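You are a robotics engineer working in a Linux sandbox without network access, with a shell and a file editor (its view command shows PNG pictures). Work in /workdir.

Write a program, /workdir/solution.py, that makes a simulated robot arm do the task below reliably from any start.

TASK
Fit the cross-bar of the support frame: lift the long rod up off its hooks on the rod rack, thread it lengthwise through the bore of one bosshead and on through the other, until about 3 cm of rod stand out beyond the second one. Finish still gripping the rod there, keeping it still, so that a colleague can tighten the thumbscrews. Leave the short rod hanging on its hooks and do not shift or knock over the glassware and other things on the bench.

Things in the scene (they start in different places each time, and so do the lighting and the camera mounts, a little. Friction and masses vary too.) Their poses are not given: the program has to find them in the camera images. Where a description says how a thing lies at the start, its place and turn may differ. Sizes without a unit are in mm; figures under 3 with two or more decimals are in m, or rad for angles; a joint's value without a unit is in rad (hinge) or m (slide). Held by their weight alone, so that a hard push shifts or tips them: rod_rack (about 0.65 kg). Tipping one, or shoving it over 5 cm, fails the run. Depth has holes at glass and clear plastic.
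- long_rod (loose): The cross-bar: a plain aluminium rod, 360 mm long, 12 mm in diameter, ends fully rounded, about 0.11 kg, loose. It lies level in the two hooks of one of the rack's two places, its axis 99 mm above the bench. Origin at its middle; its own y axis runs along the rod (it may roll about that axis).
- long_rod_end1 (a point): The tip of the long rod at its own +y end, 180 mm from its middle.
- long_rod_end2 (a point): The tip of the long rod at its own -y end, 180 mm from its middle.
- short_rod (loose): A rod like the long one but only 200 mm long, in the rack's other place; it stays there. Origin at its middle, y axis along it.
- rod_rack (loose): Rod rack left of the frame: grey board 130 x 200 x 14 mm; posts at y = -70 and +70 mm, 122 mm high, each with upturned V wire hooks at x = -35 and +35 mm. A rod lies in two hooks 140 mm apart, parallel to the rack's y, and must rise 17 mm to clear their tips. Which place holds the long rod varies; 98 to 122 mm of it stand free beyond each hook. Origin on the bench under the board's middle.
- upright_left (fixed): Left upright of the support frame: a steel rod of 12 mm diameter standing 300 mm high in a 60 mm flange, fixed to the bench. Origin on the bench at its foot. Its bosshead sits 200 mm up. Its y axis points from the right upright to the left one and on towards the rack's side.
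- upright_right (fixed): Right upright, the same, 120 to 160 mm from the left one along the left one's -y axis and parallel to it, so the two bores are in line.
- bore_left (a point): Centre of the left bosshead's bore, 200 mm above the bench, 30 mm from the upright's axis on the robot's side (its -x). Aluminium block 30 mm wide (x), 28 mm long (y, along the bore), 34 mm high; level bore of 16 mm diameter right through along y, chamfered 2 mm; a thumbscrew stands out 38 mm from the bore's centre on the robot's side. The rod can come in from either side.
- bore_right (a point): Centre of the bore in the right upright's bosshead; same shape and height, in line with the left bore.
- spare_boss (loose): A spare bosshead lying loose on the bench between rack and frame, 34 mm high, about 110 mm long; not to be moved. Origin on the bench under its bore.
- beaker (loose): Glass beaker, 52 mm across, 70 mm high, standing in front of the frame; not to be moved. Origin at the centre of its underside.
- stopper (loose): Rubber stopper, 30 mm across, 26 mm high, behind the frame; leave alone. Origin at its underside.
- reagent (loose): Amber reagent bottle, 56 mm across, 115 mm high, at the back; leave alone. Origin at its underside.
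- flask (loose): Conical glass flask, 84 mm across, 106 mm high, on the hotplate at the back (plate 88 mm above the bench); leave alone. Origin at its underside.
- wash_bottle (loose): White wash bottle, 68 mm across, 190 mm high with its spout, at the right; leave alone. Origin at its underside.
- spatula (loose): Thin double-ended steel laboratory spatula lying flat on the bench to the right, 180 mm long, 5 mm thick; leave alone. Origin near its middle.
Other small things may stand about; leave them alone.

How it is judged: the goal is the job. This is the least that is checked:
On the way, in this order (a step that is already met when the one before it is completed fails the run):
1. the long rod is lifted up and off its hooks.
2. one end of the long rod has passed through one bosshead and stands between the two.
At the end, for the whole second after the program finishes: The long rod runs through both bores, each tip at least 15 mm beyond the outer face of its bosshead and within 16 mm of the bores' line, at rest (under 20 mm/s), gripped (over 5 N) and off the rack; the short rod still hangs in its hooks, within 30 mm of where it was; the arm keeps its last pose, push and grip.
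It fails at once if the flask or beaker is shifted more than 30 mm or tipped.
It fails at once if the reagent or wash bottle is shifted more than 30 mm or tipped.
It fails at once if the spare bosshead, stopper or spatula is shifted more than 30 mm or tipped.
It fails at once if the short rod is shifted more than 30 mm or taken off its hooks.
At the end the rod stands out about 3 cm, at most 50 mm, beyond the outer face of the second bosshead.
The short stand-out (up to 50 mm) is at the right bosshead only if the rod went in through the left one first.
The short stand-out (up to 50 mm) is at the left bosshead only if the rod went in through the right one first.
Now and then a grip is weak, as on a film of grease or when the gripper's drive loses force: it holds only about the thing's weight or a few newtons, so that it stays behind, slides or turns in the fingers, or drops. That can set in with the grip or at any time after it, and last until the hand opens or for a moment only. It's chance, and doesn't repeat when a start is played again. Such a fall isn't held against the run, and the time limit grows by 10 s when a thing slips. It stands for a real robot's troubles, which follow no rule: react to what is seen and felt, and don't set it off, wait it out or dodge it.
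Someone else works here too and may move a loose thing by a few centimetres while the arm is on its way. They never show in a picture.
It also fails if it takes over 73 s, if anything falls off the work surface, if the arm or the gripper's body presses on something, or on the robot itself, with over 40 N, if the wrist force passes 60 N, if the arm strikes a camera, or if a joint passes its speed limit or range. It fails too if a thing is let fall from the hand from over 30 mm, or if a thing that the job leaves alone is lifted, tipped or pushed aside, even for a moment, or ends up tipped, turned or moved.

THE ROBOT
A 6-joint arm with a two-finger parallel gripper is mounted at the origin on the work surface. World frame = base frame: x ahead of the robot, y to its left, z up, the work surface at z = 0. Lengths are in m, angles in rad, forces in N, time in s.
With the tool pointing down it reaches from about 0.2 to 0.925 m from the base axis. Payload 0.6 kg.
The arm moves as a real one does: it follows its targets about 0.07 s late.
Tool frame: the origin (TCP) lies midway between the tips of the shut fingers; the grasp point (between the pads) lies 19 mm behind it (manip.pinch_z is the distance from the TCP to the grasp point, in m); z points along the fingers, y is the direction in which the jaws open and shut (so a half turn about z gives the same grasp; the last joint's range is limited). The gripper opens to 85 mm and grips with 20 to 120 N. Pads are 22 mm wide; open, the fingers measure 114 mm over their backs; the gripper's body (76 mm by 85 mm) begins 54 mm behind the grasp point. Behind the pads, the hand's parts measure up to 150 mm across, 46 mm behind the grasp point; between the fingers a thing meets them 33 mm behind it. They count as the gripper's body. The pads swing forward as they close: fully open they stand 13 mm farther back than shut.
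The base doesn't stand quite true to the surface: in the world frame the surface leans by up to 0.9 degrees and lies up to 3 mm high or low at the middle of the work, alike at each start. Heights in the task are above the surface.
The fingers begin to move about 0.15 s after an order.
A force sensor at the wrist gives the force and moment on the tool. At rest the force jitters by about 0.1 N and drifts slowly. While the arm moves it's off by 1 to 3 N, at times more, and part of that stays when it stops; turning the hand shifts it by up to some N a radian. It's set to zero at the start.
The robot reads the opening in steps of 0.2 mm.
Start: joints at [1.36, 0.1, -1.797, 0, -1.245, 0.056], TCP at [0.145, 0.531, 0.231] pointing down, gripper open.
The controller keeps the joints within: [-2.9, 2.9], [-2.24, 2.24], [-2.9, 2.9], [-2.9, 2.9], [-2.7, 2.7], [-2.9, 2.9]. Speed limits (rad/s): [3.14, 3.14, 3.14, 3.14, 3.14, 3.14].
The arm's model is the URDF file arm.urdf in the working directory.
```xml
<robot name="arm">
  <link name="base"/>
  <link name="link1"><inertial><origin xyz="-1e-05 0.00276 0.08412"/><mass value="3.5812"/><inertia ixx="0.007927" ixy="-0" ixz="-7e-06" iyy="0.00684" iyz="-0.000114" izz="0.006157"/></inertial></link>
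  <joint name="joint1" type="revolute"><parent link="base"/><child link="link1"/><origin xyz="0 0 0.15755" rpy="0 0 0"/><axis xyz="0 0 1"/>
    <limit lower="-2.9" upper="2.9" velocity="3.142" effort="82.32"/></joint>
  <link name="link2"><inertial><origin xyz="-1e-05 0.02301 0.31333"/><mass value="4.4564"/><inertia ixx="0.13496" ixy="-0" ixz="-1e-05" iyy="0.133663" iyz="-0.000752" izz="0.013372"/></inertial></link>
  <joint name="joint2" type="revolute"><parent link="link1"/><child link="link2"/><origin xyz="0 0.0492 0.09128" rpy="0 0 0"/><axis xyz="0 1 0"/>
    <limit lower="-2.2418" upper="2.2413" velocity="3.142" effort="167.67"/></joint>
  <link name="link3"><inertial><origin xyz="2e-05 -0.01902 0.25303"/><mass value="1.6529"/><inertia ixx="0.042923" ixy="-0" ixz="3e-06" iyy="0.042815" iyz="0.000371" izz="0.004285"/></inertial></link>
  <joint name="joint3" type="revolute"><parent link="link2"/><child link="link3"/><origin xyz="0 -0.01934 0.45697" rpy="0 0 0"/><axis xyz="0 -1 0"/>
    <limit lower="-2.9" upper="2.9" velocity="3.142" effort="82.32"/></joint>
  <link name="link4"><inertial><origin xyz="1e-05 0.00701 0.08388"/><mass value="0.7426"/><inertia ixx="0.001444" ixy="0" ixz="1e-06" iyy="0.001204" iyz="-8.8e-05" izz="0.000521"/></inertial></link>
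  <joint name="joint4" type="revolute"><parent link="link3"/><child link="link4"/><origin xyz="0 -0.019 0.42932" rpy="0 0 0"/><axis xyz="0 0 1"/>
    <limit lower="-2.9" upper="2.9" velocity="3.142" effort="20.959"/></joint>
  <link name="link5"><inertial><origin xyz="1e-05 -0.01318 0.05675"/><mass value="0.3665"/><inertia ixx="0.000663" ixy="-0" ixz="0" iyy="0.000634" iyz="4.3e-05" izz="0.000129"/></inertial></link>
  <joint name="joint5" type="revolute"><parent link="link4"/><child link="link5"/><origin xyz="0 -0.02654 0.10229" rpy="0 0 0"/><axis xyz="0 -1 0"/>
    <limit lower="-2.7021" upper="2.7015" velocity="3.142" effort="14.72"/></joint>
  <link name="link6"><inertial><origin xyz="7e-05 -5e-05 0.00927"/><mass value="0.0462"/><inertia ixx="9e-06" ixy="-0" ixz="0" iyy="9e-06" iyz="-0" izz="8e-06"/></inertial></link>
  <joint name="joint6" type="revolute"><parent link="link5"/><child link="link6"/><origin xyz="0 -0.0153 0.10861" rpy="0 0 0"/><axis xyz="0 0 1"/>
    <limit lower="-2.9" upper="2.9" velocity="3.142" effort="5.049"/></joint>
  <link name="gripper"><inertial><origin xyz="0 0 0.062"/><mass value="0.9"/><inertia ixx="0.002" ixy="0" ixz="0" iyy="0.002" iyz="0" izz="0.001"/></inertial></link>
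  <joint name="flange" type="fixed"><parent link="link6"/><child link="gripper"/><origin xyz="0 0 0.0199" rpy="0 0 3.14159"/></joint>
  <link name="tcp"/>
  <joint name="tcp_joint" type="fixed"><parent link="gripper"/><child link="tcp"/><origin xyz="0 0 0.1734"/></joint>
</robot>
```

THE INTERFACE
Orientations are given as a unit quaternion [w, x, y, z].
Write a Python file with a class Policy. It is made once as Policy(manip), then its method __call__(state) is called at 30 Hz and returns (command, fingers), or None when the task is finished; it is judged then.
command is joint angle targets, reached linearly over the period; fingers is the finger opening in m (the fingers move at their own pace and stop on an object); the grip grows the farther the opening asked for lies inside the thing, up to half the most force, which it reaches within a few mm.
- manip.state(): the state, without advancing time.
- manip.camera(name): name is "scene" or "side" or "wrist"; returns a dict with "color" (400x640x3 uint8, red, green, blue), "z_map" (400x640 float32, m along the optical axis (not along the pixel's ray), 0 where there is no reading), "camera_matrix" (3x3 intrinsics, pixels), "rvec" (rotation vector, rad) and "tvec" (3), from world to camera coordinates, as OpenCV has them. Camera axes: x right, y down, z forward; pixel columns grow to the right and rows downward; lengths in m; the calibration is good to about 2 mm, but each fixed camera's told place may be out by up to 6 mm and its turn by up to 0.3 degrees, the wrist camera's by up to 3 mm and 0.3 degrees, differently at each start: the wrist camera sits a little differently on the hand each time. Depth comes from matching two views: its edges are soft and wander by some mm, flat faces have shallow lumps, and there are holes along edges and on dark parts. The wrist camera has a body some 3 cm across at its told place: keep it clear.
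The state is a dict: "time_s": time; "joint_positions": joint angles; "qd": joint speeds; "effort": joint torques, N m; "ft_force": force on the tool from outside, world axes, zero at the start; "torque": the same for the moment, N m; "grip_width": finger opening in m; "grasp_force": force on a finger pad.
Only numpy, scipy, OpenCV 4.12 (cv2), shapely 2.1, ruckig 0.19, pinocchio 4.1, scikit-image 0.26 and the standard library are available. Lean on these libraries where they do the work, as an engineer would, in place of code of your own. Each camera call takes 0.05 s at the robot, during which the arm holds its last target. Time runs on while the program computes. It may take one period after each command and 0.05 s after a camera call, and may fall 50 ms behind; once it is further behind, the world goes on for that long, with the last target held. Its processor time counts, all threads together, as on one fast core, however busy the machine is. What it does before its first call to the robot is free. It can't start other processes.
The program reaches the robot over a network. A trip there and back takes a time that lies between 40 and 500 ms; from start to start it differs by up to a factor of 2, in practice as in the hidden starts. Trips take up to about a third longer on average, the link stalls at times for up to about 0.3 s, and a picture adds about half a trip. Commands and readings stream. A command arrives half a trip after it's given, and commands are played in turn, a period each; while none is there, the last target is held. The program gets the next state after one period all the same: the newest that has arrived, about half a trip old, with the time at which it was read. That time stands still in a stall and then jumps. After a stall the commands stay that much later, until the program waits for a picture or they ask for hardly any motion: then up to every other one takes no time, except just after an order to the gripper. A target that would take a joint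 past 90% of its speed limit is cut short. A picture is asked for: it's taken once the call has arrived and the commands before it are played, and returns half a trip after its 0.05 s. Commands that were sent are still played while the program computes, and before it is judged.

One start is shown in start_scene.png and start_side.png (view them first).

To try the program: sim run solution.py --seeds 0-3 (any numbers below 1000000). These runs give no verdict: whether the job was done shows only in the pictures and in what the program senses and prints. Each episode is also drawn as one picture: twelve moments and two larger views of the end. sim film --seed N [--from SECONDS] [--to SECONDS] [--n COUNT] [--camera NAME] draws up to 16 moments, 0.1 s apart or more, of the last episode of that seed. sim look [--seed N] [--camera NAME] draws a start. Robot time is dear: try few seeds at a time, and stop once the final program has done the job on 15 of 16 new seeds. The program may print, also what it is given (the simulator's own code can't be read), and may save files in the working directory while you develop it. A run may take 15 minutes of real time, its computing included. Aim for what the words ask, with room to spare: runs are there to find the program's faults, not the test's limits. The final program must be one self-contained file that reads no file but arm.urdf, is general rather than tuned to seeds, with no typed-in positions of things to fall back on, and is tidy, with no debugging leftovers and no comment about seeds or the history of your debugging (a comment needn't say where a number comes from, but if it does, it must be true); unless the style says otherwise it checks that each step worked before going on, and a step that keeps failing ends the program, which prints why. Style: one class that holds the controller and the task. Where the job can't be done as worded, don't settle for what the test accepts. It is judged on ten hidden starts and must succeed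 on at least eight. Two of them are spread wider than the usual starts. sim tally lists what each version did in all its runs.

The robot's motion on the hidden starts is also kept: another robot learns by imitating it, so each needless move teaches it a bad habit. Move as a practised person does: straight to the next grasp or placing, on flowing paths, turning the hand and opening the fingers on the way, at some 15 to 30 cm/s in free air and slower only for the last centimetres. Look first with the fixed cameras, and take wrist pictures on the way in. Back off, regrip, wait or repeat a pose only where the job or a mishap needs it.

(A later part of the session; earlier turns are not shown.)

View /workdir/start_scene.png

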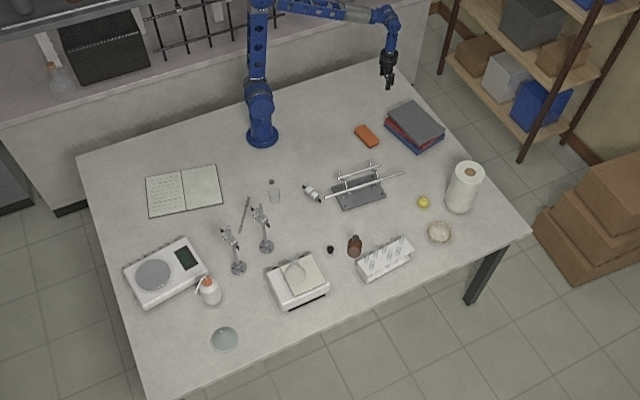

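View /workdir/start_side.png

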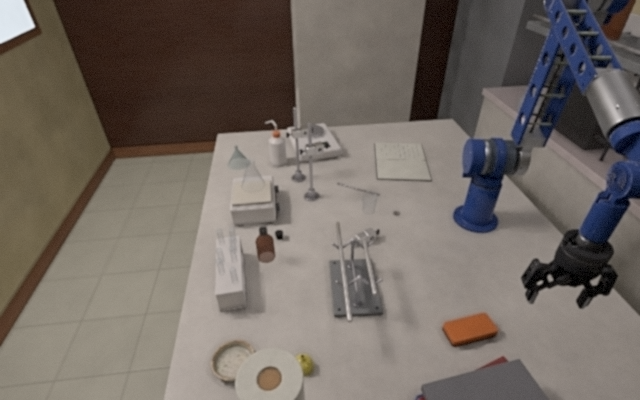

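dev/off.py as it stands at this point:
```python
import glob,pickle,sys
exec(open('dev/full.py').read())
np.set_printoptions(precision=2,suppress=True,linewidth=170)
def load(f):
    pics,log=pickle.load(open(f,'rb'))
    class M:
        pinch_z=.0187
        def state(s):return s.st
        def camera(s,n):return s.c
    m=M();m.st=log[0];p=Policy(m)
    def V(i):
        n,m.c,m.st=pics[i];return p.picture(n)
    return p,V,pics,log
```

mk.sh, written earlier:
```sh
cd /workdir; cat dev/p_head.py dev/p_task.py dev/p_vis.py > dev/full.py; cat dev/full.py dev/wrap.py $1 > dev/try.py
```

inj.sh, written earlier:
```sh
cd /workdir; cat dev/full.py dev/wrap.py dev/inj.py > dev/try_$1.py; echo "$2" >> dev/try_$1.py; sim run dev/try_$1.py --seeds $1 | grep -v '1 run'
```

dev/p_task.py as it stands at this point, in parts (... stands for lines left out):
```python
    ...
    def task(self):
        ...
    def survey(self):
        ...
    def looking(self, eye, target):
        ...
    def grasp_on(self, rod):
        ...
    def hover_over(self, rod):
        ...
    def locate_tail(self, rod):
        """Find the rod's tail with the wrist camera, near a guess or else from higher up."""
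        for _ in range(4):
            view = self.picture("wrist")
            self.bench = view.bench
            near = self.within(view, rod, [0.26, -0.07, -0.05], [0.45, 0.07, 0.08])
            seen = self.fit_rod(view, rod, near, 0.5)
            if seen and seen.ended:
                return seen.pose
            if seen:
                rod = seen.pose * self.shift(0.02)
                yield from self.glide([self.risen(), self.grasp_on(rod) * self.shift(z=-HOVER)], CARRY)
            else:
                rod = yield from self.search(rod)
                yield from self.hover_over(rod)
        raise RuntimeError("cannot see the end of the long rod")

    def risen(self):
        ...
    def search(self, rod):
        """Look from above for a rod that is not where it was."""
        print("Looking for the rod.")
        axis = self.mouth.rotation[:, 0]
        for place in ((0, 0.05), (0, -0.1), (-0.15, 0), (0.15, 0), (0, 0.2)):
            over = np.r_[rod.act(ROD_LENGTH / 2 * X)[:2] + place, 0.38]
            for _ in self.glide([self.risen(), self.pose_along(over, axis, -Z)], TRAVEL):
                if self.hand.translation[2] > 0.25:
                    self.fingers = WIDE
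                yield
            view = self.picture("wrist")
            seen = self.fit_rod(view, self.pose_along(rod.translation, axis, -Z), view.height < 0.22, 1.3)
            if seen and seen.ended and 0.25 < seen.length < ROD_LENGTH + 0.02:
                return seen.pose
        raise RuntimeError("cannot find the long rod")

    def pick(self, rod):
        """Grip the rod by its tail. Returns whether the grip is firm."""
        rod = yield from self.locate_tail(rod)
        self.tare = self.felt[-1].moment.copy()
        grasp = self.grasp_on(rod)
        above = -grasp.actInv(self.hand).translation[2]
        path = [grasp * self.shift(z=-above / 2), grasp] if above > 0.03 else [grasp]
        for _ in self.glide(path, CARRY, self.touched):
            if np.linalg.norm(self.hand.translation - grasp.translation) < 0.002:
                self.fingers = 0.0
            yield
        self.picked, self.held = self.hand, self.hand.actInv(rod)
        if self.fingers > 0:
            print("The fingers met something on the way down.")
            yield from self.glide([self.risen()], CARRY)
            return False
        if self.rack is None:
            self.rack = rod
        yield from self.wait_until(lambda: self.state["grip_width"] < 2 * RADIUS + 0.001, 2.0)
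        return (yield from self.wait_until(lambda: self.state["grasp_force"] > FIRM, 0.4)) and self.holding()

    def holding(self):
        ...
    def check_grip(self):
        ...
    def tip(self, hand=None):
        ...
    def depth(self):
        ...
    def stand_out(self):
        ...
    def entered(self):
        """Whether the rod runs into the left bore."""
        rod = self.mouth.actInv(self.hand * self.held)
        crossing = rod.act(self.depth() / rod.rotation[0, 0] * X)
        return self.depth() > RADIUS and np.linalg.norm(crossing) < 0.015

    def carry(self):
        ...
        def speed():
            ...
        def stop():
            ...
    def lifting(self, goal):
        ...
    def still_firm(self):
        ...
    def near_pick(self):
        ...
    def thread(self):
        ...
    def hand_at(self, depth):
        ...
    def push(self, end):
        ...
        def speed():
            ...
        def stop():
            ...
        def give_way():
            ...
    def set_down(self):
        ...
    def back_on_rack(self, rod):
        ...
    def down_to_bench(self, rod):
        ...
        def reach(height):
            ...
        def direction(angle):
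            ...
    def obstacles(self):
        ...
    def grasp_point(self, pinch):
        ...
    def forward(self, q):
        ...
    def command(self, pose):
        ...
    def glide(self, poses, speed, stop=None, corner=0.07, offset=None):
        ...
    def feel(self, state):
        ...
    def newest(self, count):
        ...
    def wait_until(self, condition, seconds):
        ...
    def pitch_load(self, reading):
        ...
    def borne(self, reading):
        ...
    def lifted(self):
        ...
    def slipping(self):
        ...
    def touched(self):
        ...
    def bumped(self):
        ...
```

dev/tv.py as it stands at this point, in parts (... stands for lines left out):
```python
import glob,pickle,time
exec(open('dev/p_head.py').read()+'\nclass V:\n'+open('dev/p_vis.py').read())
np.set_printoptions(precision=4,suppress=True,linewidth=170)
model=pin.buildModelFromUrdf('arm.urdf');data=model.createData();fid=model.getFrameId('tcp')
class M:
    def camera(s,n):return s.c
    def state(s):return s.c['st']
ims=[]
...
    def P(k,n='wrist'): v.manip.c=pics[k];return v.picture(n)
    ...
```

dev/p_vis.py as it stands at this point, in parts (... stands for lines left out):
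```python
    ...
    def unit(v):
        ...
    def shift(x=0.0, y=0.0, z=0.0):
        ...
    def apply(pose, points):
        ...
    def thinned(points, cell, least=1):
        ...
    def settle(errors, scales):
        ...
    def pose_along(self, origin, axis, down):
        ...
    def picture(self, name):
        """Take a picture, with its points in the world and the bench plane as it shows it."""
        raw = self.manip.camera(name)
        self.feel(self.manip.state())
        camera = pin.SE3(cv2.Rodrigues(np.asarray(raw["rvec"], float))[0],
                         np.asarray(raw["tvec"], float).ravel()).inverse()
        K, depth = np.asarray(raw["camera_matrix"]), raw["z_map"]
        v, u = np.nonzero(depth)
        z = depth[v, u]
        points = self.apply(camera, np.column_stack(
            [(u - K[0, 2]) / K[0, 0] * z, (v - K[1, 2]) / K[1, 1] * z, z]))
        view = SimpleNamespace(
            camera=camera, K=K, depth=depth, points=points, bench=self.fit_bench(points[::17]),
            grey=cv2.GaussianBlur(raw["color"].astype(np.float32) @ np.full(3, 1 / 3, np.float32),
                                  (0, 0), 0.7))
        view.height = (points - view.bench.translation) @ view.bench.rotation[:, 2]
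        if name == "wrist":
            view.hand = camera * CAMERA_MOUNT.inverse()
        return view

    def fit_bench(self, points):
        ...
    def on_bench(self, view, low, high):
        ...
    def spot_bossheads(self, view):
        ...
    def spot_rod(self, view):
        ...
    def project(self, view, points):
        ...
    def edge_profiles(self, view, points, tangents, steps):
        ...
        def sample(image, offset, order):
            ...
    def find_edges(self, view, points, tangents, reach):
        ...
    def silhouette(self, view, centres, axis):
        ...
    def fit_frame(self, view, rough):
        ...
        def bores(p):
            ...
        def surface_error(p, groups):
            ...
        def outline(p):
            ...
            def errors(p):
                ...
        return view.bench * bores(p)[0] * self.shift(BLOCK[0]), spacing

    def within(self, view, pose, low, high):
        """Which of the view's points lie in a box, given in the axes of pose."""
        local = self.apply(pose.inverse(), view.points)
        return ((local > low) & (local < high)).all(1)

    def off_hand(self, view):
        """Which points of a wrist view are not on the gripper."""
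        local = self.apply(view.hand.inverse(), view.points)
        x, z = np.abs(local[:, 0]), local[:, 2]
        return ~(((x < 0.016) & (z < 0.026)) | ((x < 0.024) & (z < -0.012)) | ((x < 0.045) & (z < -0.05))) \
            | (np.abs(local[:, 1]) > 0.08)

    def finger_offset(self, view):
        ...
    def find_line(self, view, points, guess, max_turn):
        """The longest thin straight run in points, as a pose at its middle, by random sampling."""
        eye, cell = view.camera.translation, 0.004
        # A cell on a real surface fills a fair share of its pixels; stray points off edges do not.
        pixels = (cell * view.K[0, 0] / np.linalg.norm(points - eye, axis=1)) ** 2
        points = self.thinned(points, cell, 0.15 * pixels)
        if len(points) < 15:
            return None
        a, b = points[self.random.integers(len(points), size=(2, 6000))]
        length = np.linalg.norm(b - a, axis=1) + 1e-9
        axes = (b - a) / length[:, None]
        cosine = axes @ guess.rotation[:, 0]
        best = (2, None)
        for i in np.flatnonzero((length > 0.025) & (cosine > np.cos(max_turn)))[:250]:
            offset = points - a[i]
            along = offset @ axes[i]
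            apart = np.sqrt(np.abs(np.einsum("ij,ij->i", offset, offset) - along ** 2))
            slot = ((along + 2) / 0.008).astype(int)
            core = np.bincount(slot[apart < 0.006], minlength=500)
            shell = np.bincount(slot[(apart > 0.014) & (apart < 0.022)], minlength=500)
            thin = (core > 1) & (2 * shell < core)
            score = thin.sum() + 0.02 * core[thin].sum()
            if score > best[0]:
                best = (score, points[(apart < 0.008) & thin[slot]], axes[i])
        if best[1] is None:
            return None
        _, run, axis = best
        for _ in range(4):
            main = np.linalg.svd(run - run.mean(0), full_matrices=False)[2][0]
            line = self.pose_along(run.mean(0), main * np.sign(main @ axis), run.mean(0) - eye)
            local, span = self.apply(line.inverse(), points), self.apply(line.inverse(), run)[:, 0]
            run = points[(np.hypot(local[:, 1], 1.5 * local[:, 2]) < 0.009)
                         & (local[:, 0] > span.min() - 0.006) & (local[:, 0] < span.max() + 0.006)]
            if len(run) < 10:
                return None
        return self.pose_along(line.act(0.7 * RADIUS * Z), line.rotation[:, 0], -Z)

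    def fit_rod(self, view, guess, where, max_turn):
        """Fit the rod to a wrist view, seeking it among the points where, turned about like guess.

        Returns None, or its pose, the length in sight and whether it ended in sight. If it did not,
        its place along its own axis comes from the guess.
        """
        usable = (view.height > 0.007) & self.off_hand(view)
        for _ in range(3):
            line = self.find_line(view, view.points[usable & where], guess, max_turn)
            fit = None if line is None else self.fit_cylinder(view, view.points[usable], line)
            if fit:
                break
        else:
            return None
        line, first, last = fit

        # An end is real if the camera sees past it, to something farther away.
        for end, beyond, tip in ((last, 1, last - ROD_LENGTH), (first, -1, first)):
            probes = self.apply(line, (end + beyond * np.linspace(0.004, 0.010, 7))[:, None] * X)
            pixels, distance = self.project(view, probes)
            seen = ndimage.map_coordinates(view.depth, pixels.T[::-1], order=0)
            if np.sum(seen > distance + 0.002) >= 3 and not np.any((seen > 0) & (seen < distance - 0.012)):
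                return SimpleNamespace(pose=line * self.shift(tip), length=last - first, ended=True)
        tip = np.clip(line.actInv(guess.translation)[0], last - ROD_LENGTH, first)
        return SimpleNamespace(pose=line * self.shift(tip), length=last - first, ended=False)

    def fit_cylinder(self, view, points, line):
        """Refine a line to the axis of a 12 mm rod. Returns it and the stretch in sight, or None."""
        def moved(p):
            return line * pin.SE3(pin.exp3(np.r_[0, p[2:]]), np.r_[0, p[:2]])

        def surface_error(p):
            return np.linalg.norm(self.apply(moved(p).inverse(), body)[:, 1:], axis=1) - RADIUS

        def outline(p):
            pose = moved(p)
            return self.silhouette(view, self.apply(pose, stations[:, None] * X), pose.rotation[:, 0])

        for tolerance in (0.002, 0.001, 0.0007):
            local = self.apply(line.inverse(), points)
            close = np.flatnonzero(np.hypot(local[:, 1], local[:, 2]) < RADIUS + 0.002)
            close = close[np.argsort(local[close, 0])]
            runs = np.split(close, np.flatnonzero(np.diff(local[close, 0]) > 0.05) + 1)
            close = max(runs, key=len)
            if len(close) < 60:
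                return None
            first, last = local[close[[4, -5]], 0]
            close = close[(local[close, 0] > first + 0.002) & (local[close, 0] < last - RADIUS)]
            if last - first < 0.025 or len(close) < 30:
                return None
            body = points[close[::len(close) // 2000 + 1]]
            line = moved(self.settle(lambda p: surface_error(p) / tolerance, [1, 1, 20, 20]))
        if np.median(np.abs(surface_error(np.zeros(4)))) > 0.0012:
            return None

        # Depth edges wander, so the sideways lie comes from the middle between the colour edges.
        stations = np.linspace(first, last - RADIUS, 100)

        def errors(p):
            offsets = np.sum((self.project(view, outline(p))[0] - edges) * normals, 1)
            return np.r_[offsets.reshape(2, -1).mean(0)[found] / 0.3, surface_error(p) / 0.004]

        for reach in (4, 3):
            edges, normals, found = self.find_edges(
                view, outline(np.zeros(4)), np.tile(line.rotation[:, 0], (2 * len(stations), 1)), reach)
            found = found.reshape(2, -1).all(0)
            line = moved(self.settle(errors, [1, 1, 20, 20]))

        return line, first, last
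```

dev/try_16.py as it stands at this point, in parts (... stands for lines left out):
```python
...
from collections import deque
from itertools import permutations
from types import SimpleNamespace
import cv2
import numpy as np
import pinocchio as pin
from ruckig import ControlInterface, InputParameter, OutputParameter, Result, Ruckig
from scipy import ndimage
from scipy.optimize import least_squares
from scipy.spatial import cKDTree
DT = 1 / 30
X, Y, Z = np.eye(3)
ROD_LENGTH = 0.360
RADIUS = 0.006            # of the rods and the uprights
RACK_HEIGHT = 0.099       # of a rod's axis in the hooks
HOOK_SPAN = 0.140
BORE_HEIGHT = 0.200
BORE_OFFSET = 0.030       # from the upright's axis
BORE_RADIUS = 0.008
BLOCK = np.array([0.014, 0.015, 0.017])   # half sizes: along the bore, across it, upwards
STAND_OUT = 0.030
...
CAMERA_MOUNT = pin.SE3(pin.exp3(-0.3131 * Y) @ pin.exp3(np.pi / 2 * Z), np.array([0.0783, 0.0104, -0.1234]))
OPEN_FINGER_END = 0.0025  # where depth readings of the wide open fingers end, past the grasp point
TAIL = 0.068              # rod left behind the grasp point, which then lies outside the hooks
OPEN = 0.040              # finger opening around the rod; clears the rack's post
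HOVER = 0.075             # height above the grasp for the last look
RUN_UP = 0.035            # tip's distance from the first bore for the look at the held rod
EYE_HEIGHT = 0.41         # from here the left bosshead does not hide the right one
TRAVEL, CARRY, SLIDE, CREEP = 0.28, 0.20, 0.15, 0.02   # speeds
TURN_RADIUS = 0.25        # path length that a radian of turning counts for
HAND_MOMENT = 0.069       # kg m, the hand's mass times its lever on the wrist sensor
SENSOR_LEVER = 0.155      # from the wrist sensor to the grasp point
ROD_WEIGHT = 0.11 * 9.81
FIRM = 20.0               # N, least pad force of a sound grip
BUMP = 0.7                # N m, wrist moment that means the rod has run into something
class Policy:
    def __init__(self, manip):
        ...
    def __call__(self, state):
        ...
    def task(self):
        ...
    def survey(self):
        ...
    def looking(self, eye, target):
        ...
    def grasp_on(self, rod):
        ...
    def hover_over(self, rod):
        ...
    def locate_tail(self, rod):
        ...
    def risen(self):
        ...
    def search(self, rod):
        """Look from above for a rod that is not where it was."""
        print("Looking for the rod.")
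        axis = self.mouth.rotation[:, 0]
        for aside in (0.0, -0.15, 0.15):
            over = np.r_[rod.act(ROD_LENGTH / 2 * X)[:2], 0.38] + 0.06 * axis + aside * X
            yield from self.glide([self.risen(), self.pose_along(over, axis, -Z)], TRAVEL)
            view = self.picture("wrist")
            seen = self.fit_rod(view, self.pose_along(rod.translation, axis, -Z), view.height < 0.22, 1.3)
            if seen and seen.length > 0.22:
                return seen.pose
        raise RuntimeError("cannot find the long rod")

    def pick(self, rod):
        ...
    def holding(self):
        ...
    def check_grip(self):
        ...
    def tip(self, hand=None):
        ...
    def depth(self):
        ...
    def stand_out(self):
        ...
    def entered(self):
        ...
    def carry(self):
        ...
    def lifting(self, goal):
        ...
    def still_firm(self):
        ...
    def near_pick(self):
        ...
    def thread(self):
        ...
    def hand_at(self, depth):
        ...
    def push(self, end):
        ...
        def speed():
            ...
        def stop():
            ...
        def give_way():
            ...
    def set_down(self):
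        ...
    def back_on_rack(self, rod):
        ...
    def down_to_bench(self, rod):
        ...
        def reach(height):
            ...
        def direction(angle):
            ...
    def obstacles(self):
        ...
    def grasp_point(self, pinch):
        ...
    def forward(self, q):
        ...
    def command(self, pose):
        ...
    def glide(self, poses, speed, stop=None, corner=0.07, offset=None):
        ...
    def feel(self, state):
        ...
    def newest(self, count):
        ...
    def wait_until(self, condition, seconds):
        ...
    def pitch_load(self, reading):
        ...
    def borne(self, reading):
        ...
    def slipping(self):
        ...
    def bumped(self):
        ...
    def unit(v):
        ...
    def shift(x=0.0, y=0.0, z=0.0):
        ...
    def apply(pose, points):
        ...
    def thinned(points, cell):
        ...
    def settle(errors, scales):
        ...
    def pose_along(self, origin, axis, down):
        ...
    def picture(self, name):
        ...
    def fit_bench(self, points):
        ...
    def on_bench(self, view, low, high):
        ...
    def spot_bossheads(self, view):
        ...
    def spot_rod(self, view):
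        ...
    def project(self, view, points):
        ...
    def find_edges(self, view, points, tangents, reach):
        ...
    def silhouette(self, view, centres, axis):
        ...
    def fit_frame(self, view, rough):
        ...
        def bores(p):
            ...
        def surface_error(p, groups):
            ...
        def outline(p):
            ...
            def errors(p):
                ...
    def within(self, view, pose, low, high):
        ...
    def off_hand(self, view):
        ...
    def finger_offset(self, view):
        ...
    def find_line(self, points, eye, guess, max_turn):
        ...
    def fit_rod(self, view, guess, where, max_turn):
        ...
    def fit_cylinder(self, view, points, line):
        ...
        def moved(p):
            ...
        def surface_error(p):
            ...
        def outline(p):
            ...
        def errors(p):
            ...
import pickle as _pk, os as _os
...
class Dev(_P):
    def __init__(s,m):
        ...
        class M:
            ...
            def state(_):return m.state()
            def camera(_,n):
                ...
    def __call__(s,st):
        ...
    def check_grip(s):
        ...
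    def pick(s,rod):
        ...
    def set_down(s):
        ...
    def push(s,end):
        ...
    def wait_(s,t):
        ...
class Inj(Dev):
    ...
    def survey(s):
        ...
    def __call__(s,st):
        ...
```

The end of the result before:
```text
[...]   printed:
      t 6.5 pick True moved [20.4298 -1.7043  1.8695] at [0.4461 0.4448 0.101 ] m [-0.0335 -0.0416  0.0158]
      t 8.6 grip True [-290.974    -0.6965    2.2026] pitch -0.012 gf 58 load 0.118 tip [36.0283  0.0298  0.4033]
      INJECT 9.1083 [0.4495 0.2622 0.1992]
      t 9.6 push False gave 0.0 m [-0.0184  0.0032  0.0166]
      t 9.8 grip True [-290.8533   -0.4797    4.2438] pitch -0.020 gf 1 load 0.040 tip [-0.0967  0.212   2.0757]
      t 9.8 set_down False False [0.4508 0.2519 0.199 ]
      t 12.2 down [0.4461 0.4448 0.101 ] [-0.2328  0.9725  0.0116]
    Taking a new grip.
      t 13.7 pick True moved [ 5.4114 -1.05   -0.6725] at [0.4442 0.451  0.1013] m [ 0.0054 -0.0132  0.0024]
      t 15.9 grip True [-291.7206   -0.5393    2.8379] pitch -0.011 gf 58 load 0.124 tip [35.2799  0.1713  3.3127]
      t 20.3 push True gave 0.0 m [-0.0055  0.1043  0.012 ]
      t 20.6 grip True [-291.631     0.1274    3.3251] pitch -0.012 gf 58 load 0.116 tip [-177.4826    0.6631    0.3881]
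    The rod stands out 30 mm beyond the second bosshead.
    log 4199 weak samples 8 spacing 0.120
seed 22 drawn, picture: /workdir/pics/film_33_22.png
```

```bash
cd /workdir; sim film --seed 22 --from 9.6 --to 13.6 --n 12 --camera side; sed -i 's/return self.depth() > RADIUS and np/return self.depth() > -0.003 and np/' dev/p_task.py; sh dev/mk.sh;  sh dev/inj.sh 23 "WHEN=lambda s,t:s.held is not None and s.hand.translation[2]>.19 and s.depth()>.05;WIDTH=.0135"; sh dev/inj.sh 24 "WHEN=lambda s,t:s.held is not None and s.hand.translation[2]>.19 and s.depth()>-.034;WIDTH=.0121"
```

View /workdir/pics/part_3_22.png

```text
picture: /workdir/pics/part_3_22.png
seed 23: stopped at 25.71 s: the force at the wrist passed 60 N (25.71 s, 0.72 s of it while the program computed)
  peaks (forces smoothed over 0.04 s; joint_speed as a share of its limit): {'wrist_N': 62.43, 'joint_speed': 0.26}
  printed:
      t 6.4 pick True moved [ 1.0529 -2.4344  1.7952] at [0.5561 0.2983 0.0993] m [-0.1619 -0.0197 -0.0205]
      t 8.3 grip True [-291.2193    0.6914   -0.0636] pitch -0.014 gf 58 load 0.109 tip [35.7851  1.3683  3.6104]
      INJECT 10.15 [0.4747 0.1854 0.2002]
      t 10.7 push False gave 0.0 m [-0.0089 -0.0127  0.0177]
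      t 11.1 grip None [-291.2193    0.6914   -0.0636] pitch -0.014 gf 0 load 0.012 tip [-108.9952    0.        0.    ]
      t 11.1 set_down True False [0.466  0.1293 0.2   ]
      t 11.1 down [0.466  0.1293 0.2   ] [ 0.1559  0.9877 -0.0118]
    Taking a new grip.
      t 15.9 pick False moved [259.3658   1.0172 101.5206] at [0.5058 0.3866 0.0996] m [ 0.0064 -0.0009  0.0074]
    Taking a new grip.
    Looking for the rod.
      t 22.0 found [ 0.5097 -0.076   0.0104] [0.1469 0.9891 0.0085] 12
seed 23 drawn, picture: /workdir/pics/film_34_23.png
seed 24: ran (21.35 s, 0.73 s of it while the program computed)
  peaks (forces smoothed over 0.04 s; joint_speed as a share of its limit): {'wrist_N': 1.64, 'joint_speed': 0.23}
  printed:
      t 6.9 pick True moved [ 6.3526 -1.8086  0.8213] at [0.5412 0.3067 0.1004] m [-0.0993 -0.0041  0.0174]
      t 9.2 grip True [-291.7033   -2.5247    4.6933] pitch -0.015 gf 58 load 0.131 tip [35.301   0.867   5.0974]
      INJECT 9.4333 [0.5164 0.1682 0.2   ]
      t 9.9 push False gave 0.0 m [-0.0034 -0.0143  0.0045]
      t 10.2 grip None [-291.7033   -2.5247    4.6933] pitch -0.015 gf 0 load 0.019 tip [-2.486  0.    -0.   ]
      t 10.2 set_down True False [0.5179 0.1321 0.2   ]
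      t 10.2 down [0.5179 0.1321 0.2   ] [-0.0407  0.9991 -0.0069]
    Taking a new grip.
    Looking for the rod.
    Giving up: cannot find the long rod
    log 1667 weak samples 14 spacing 0.138
seed 24 drawn, picture: /workdir/pics/film_35_24.png
```

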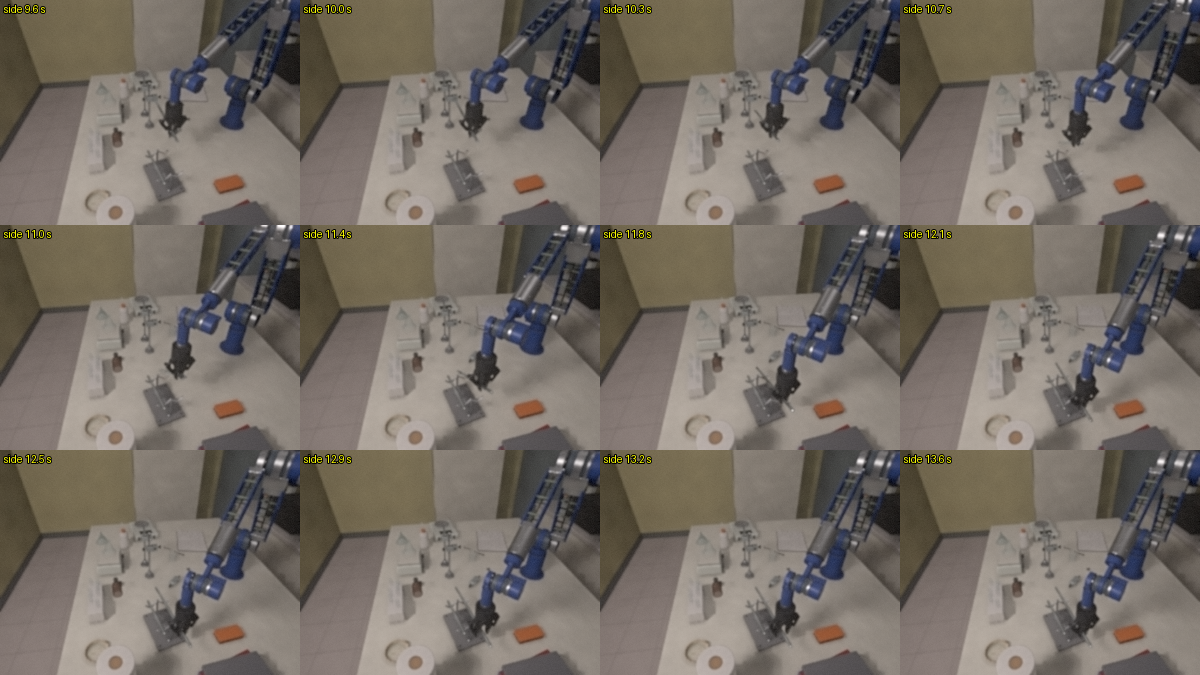

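View /workdir/pics/film_34_23.png

```bash
cd /workdir; cat > dev/sv.py <<'E'
from off import *
f=sys.argv[1];p,V,pics,log=load(f);rows=[]
for i in map(int,sys.argv[2].split(',')):
    v=V(i);H=np.zeros(v.depth.shape);H[v.depth>0]=v.height
    h=cv2.applyColorMap(np.clip(np.sqrt(np.clip(H,0,1)/.25)*255,0,255).astype('u1'),cv2.COLORMAP_TURBO);h[v.depth==0]=0
    rows.append(cv2.resize(np.hstack([pics[i][1]['color'][...,::-1],h]),None,fx=.75,fy=.75))
while len(rows)%2:rows.append(rows[0]*0)
cv2.imwrite(sys.argv[3],np.vstack([np.hstack(rows[i:i+2]) for i in range(0,len(rows),2)]))
E
python dev/sv.py dev/run_1667.pkl 6,7,8,9,10,11 dev/o.png;python dev/sv.py dev/search.pkl 5,6,7,8,9,10,11 dev/o1.png
```

View /workdir/dev/o.png

View /workdir/dev/o1.png

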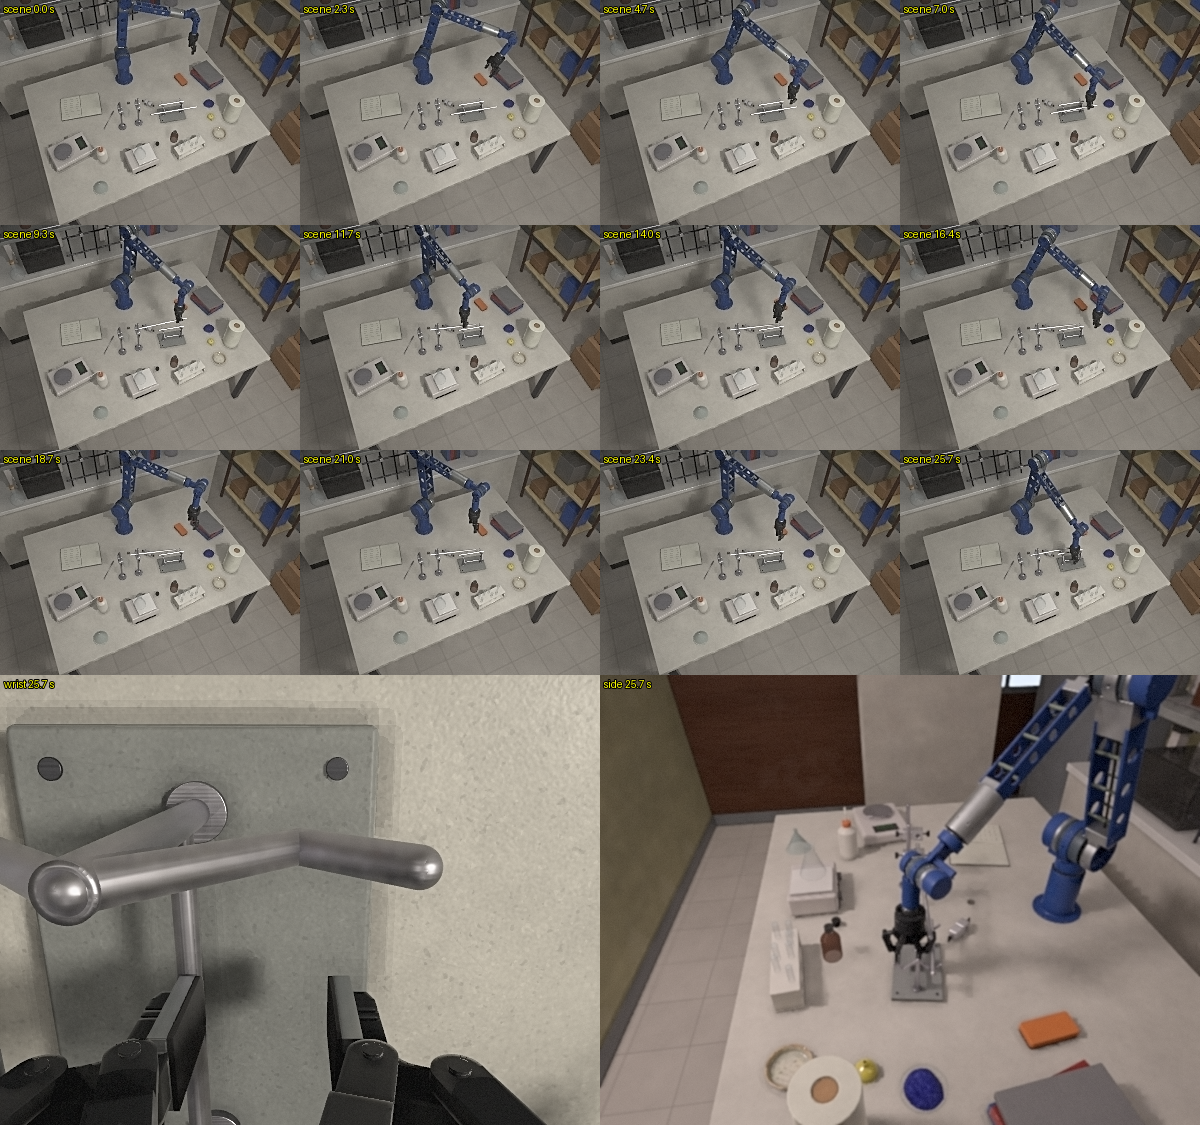

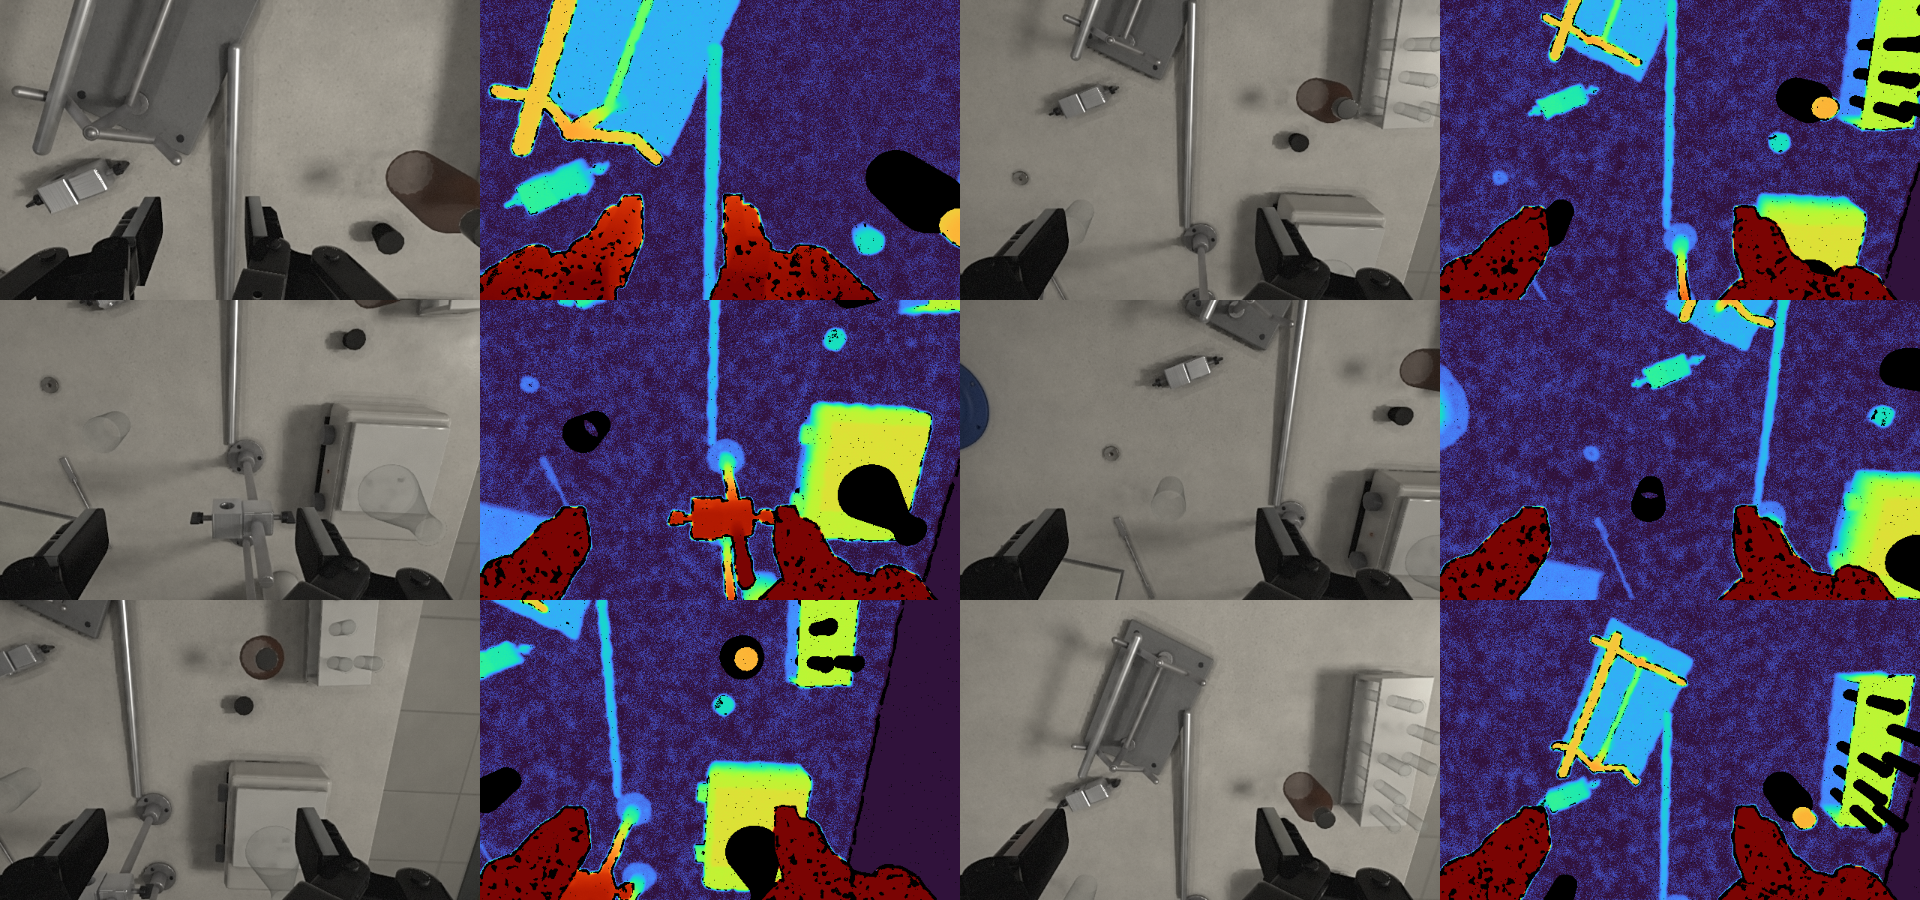

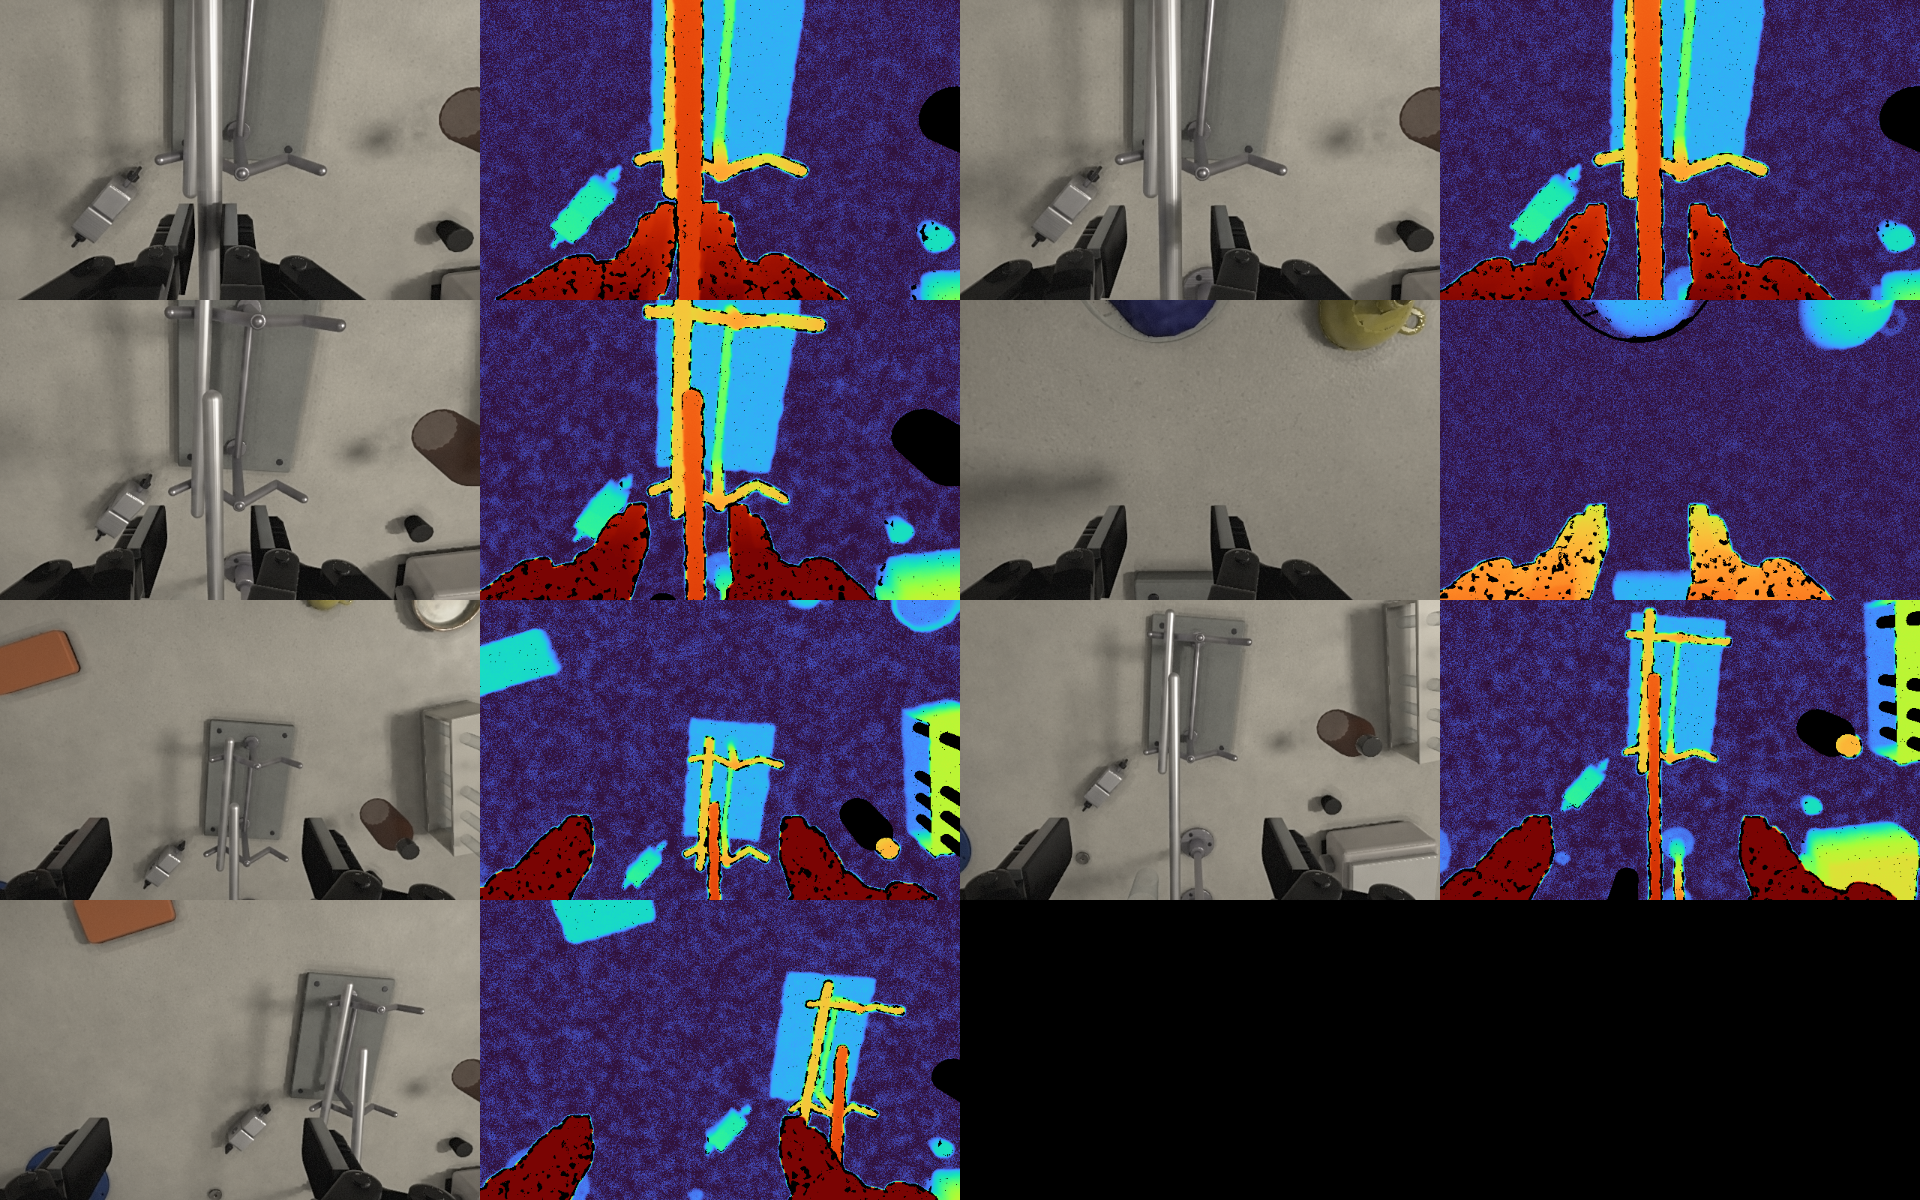

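```bash
cd /workdir; python - <<'E'
s=open('dev/p_vis.py').read()
s=s.replace('''        if name == "wrist":
''','''        if name == "wrist":
''')
s=s.replace('''    def off_hand(''','''    def ridges(self, view):
        """Which points of a wrist view from above lie on something narrow."""
        height = np.zeros(view.depth.shape, np.float32)
        height[view.depth != 0] = view.height
        kernel = cv2.getStructuringElement(cv2.MORPH_ELLIPSE, (29, 29))
        wide = cv2.morphologyEx(cv2.medianBlur(height, 5), cv2.MORPH_OPEN, kernel)
        return (height - wide)[view.depth != 0] > 0.006

    def off_rack(self, view):
        """Which points are not on the rack's posts or in its other place, whichever side that is."""
        if self.rack is None:
            return np.ones(len(view.points), bool)
        x, y, z = self.apply(self.rack.inverse(), view.points).T
        return (np.abs(x - ROD_LENGTH / 2) > 0.125) | (np.abs(np.abs(y) - 0.055) > 0.032) \\
            | (np.abs(z - 0.03) > 0.042)

    def off_hand(''')
s=s.replace("usable = (view.height > 0.007) & self.off_hand(view)","usable = (view.height > 0.007) & self.off_hand(view) & self.off_rack(view)")
s=s.replace("(length > 0.025) & (cosine > np.cos(max_turn)))[:250]","(length > 0.025) & (cosine > np.cos(max_turn)))[:400]")
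s=s.replace('''Returns None, or its pose, the length in sight and whether it ended in sight. If it did not,
        its place along its own axis comes from the guess.''','''Returns None, or its pose, the length in sight and whether its tail end is in sight. With
        neither end in sight, its place along its own axis comes from the guess.''')
a=s.index("        # An end is real");b=s.index("    def fit_cylinder")
s=s[:a]+'''        def ends_at(place, outwards):
            """An end is real if the camera sees past it, to something farther away."""
            probes = self.apply(line, (place + outwards * np.linspace(0.004, 0.010, 7))[:, None] * X)
            pixels, distance = self.project(view, probes)
            seen = ndimage.map_coordinates(view.depth, pixels.T[::-1], order=0)
            return np.sum(seen > distance + 0.002) >= 3 and not np.any((seen > 0) & (seen < distance - 0.012))

        tail = ends_at(last, 1)
        if tail:
            tip = last - ROD_LENGTH
        elif ends_at(first, -1):
            tip = first
        else:
            tip = np.clip(line.actInv(guess.translation)[0], last - ROD_LENGTH, first)
        local = self.apply(line.inverse(), view.points[usable & where])
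        slots = np.unique(local[np.hypot(local[:, 1], local[:, 2]) < RADIUS + 0.002, 0] // 0.005)
        return SimpleNamespace(pose=line * self.shift(tip), length=0.005 * len(slots), tail=tail)

'''+s[b:]
open('dev/p_vis.py','w').write(s)
s=open('dev/p_task.py').read()
s=s.replace("seen.ended and 0.25 < seen.length < ROD_LENGTH + 0.02:\n","seen.length > 0.22:\n                if self.crowding(cKDTree(view.points[(view.height > 0.035) & self.off_hand(view)]), seen.pose):\n                    raise RuntimeError(\"the rod has fallen where the hand cannot get at its tail\")\n")
s=s.replace("seen.ended","seen.tail").replace("view.height < 0.22, 1.3","self.ridges(view), 1.3")
s=s.replace("[0.26, -0.07, -0.05], [0.45, 0.07, 0.08]","[0.26, -0.07, -0.03], [0.45, 0.07, 0.06]")
s=s.replace('''                if self.crowding(cKDTree(view.points[(view.height > 0.035) & self.off_hand(view)]), seen.pose):
''','''                if not self.room_for_hand(view, self.grasp_on(seen.pose)):
''')
s=s.replace('''    def pick(self''','''    def room_for_hand(self, view, grasp):
        """Whether the view shows nothing where the fingers, the hand or its camera would come down."""
        boxes = (([-0.02, -0.04, -0.2], [0.02, 0.04, -0.012]), ([-0.04, -0.065, -0.2], [0.04, 0.065, -0.04]),
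                 ([0.0, -0.01, -0.2], [0.1, 0.03, -0.1]))
        taken = np.any([self.within(view, grasp, *box) for box in boxes], axis=0)
        return np.sum(taken & self.off_hand(view)) < 20

    def pick(self''')
s=s.replace("for place in ((0, 0.05), (0, -0.1), (-0.15, 0), (0.15, 0), (0, 0.2)):","for place in ((0, 0.08), (0, -0.08), (-0.15, 0.04), (0.15, 0.04), (0, 0.2)):")
open('dev/p_task.py','w').write(s)
s=open('dev/wrap.py').read().replace("r.ended","r.tail");open('dev/wrap.py','w').write(s)
E
sh dev/mk.sh; cat > dev/a6.py <<'E'
from off import *
import time
for f,ids in(('dev/run_1667.pkl',range(7,12)),('dev/search.pkl',range(9,12)),('dev/run_4468.pkl',range(7,10)),('dev/run_9413.pkl',[6])):
    p,V,pics,log=load(f);rod=p.spot_rod(V(1));E=V(3);p.rack=p.fit_rod(E,rod,p.within(E,rod,[0.26, -0.07, -0.03], [0.45, 0.07, 0.06]),.5).pose;p.bench=E.bench
    for i in ids:
        v=V(i);t=time.time();r=p.fit_rod(v,rod,p.ridges(v),1.3);print(f,i,r and (r.pose.translation*1e3,r.pose.rotation[:,0],r.length,r.tail,p.room_for_hand(v,p.grasp_on(r.pose))),'%.2f'%(time.time()-t))
E
python dev/a6.py;  sh dev/inj.sh 23 "WHEN=lambda s,t:s.held is not None and s.hand.translation[2]>.19 and s.depth()>.05;WIDTH=.0135"
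```

```text
dev/run_1667.pkl 7 (array([ 532.18, -177.47,    0.77]), array([-0.02,  1.  ,  0.05]), 0.36, np.False_, np.False_) 0.12
dev/run_1667.pkl 8 (array([ 532.24, -168.23,    1.13]), array([-0.03,  1.  ,  0.05]), 0.21, np.False_, np.True_) 0.11
dev/run_1667.pkl 9 (array([ 530.39, -154.87,    1.41]), array([-0.02,  1.  ,  0.05]), 0.335, np.False_, np.False_) 0.11
dev/run_1667.pkl 10 (array([ 533.16, -200.42,   -0.28]), array([-0.03,  1.  ,  0.05]), 0.32, np.False_, np.True_) 0.12
dev/run_1667.pkl 11 (array([528.87, -62.58,   6.88]), array([-0.02,  1.  ,  0.05]), 0.385, True, np.False_) 0.11
dev/search.pkl 9 (array([816.96, -88.29,   3.41]), array([-0.1 ,  0.99,  0.01]), 0.185, True, np.False_) 0.12
dev/search.pkl 10 (array([442.26, -16.43, 194.61]), array([ 0.14,  0.98, -0.16]), 0.265, np.False_, np.True_) 0.13
dev/search.pkl 11 (array([ 423.54, -123.03,  213.59]), array([ 0.15,  0.97, -0.16]), 0.14, True, np.False_) 0.11
dev/run_4468.pkl 7 (array([605.58, -52.23,  97.34]), array([0.03, 1.  , 0.01]), 0.34500000000000003, np.False_, np.True_) 0.12
dev/run_4468.pkl 8 (array([605.24, -48.08,  97.26]), array([0.04, 1.  , 0.01]), 0.19, np.False_, np.True_) 0.11
dev/run_4468.pkl 9 (array([605.74, -48.36,  97.98]), array([0.03, 1.  , 0.01]), 0.27, np.False_, np.True_) 0.11
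dev/run_9413.pkl 6 (array([ 568.33, -106.88,    6.08]), array([0.03, 1.  , 0.  ]), 0.355, np.False_, np.True_) 0.12
seed 23: ran (23.98 s, 0.78 s of it while the program computed)
  peaks (forces smoothed over 0.04 s; joint_speed as a share of its limit): {'wrist_N': 2.78, 'joint_speed': 0.26}
  printed:
      t 6.4 pick True moved [ 0.5311 -2.4345  1.7831] at [0.556  0.2978 0.0993] m [-0.1505 -0.02   -0.0256]
      t 8.2 grip True [-290.7646   -1.0748   -0.4432] pitch -0.013 gf 58 load 0.120 tip [36.2389 -0.4008  3.1947]
      INJECT 10.1167 [0.4748 0.1849 0.2002]
      t 10.7 push False gave 0.0 m [-0.0041 -0.0049  0.016 ]
      t 11.1 grip None [-290.7646   -1.0748   -0.4432] pitch -0.013 gf 0 load 0.022 tip [-111.6758    0.        0.    ]
      t 11.1 set_down True False [0.4658 0.1262 0.2   ]
      t 11.1 down [0.4658 0.1262 0.2   ] [ 0.1507  0.9885 -0.0103]
    Taking a new grip.
      t 14.7 pick True moved [29.9781 -0.3463 37.4028] at [0.4696 0.1566 0.1629] m [-0.029  -0.047  -0.0179]
      t 17.5 push True gave 0.0 m [-0.0064  0.0107  0.0009]
      t 17.8 grip True [-291.0375   -0.6267   -0.6577] pitch -0.009 gf 6 load 0.023 tip [-182.7739    0.024     2.0505]
      t 17.8 set_down True False [0.4549 0.0562 0.2003]
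      t 17.8 down [0.4549 0.0562 0.2003] [0.1516 0.9884 0.0026]
    Taking a new grip.
      t 19.5 pick True moved [0.117  0.2258 3.936 ] at [0.4551 0.0573 0.1958] m [0.0063 0.0012 0.0128]
      t 19.9 push True gave 0.0 m [-0.0234  0.0129 -0.0232]
      t 20.2 grip True [-292.0874   -0.5988   -2.2856] pitch -0.004 gf 6 load 0.007 tip [-183.8243    0.0493    1.4745]
      t 20.2 set_down True True [0.4548 0.0562 0.1992]
      t 20.2 down [0.4548 0.0562 0.1992] [0.1516 0.9884 0.0024]
    Taking a new grip.
      t 21.8 pick True moved [-0.1935 -0.0492  3.8516] at [0.4546 0.0559 0.1949] m [ 0.0069 -0.0163 -0.0223]
      t 22.2 push True gave 0.0 m [-0.0641 -0.046  -0.039 ]
      t 22.5 grip True [-292.0322   -0.6105   -1.6058] pitch -0.009 gf 58 load 0.001 tip [-183.7692    0.0376    2.0999]
    The rod stands out 30 mm beyond the second bosshead.
    log 3882 weak samples 94 spacing 0.126
seed 23 drawn, picture: /workdir/pics/film_36_23.png
```

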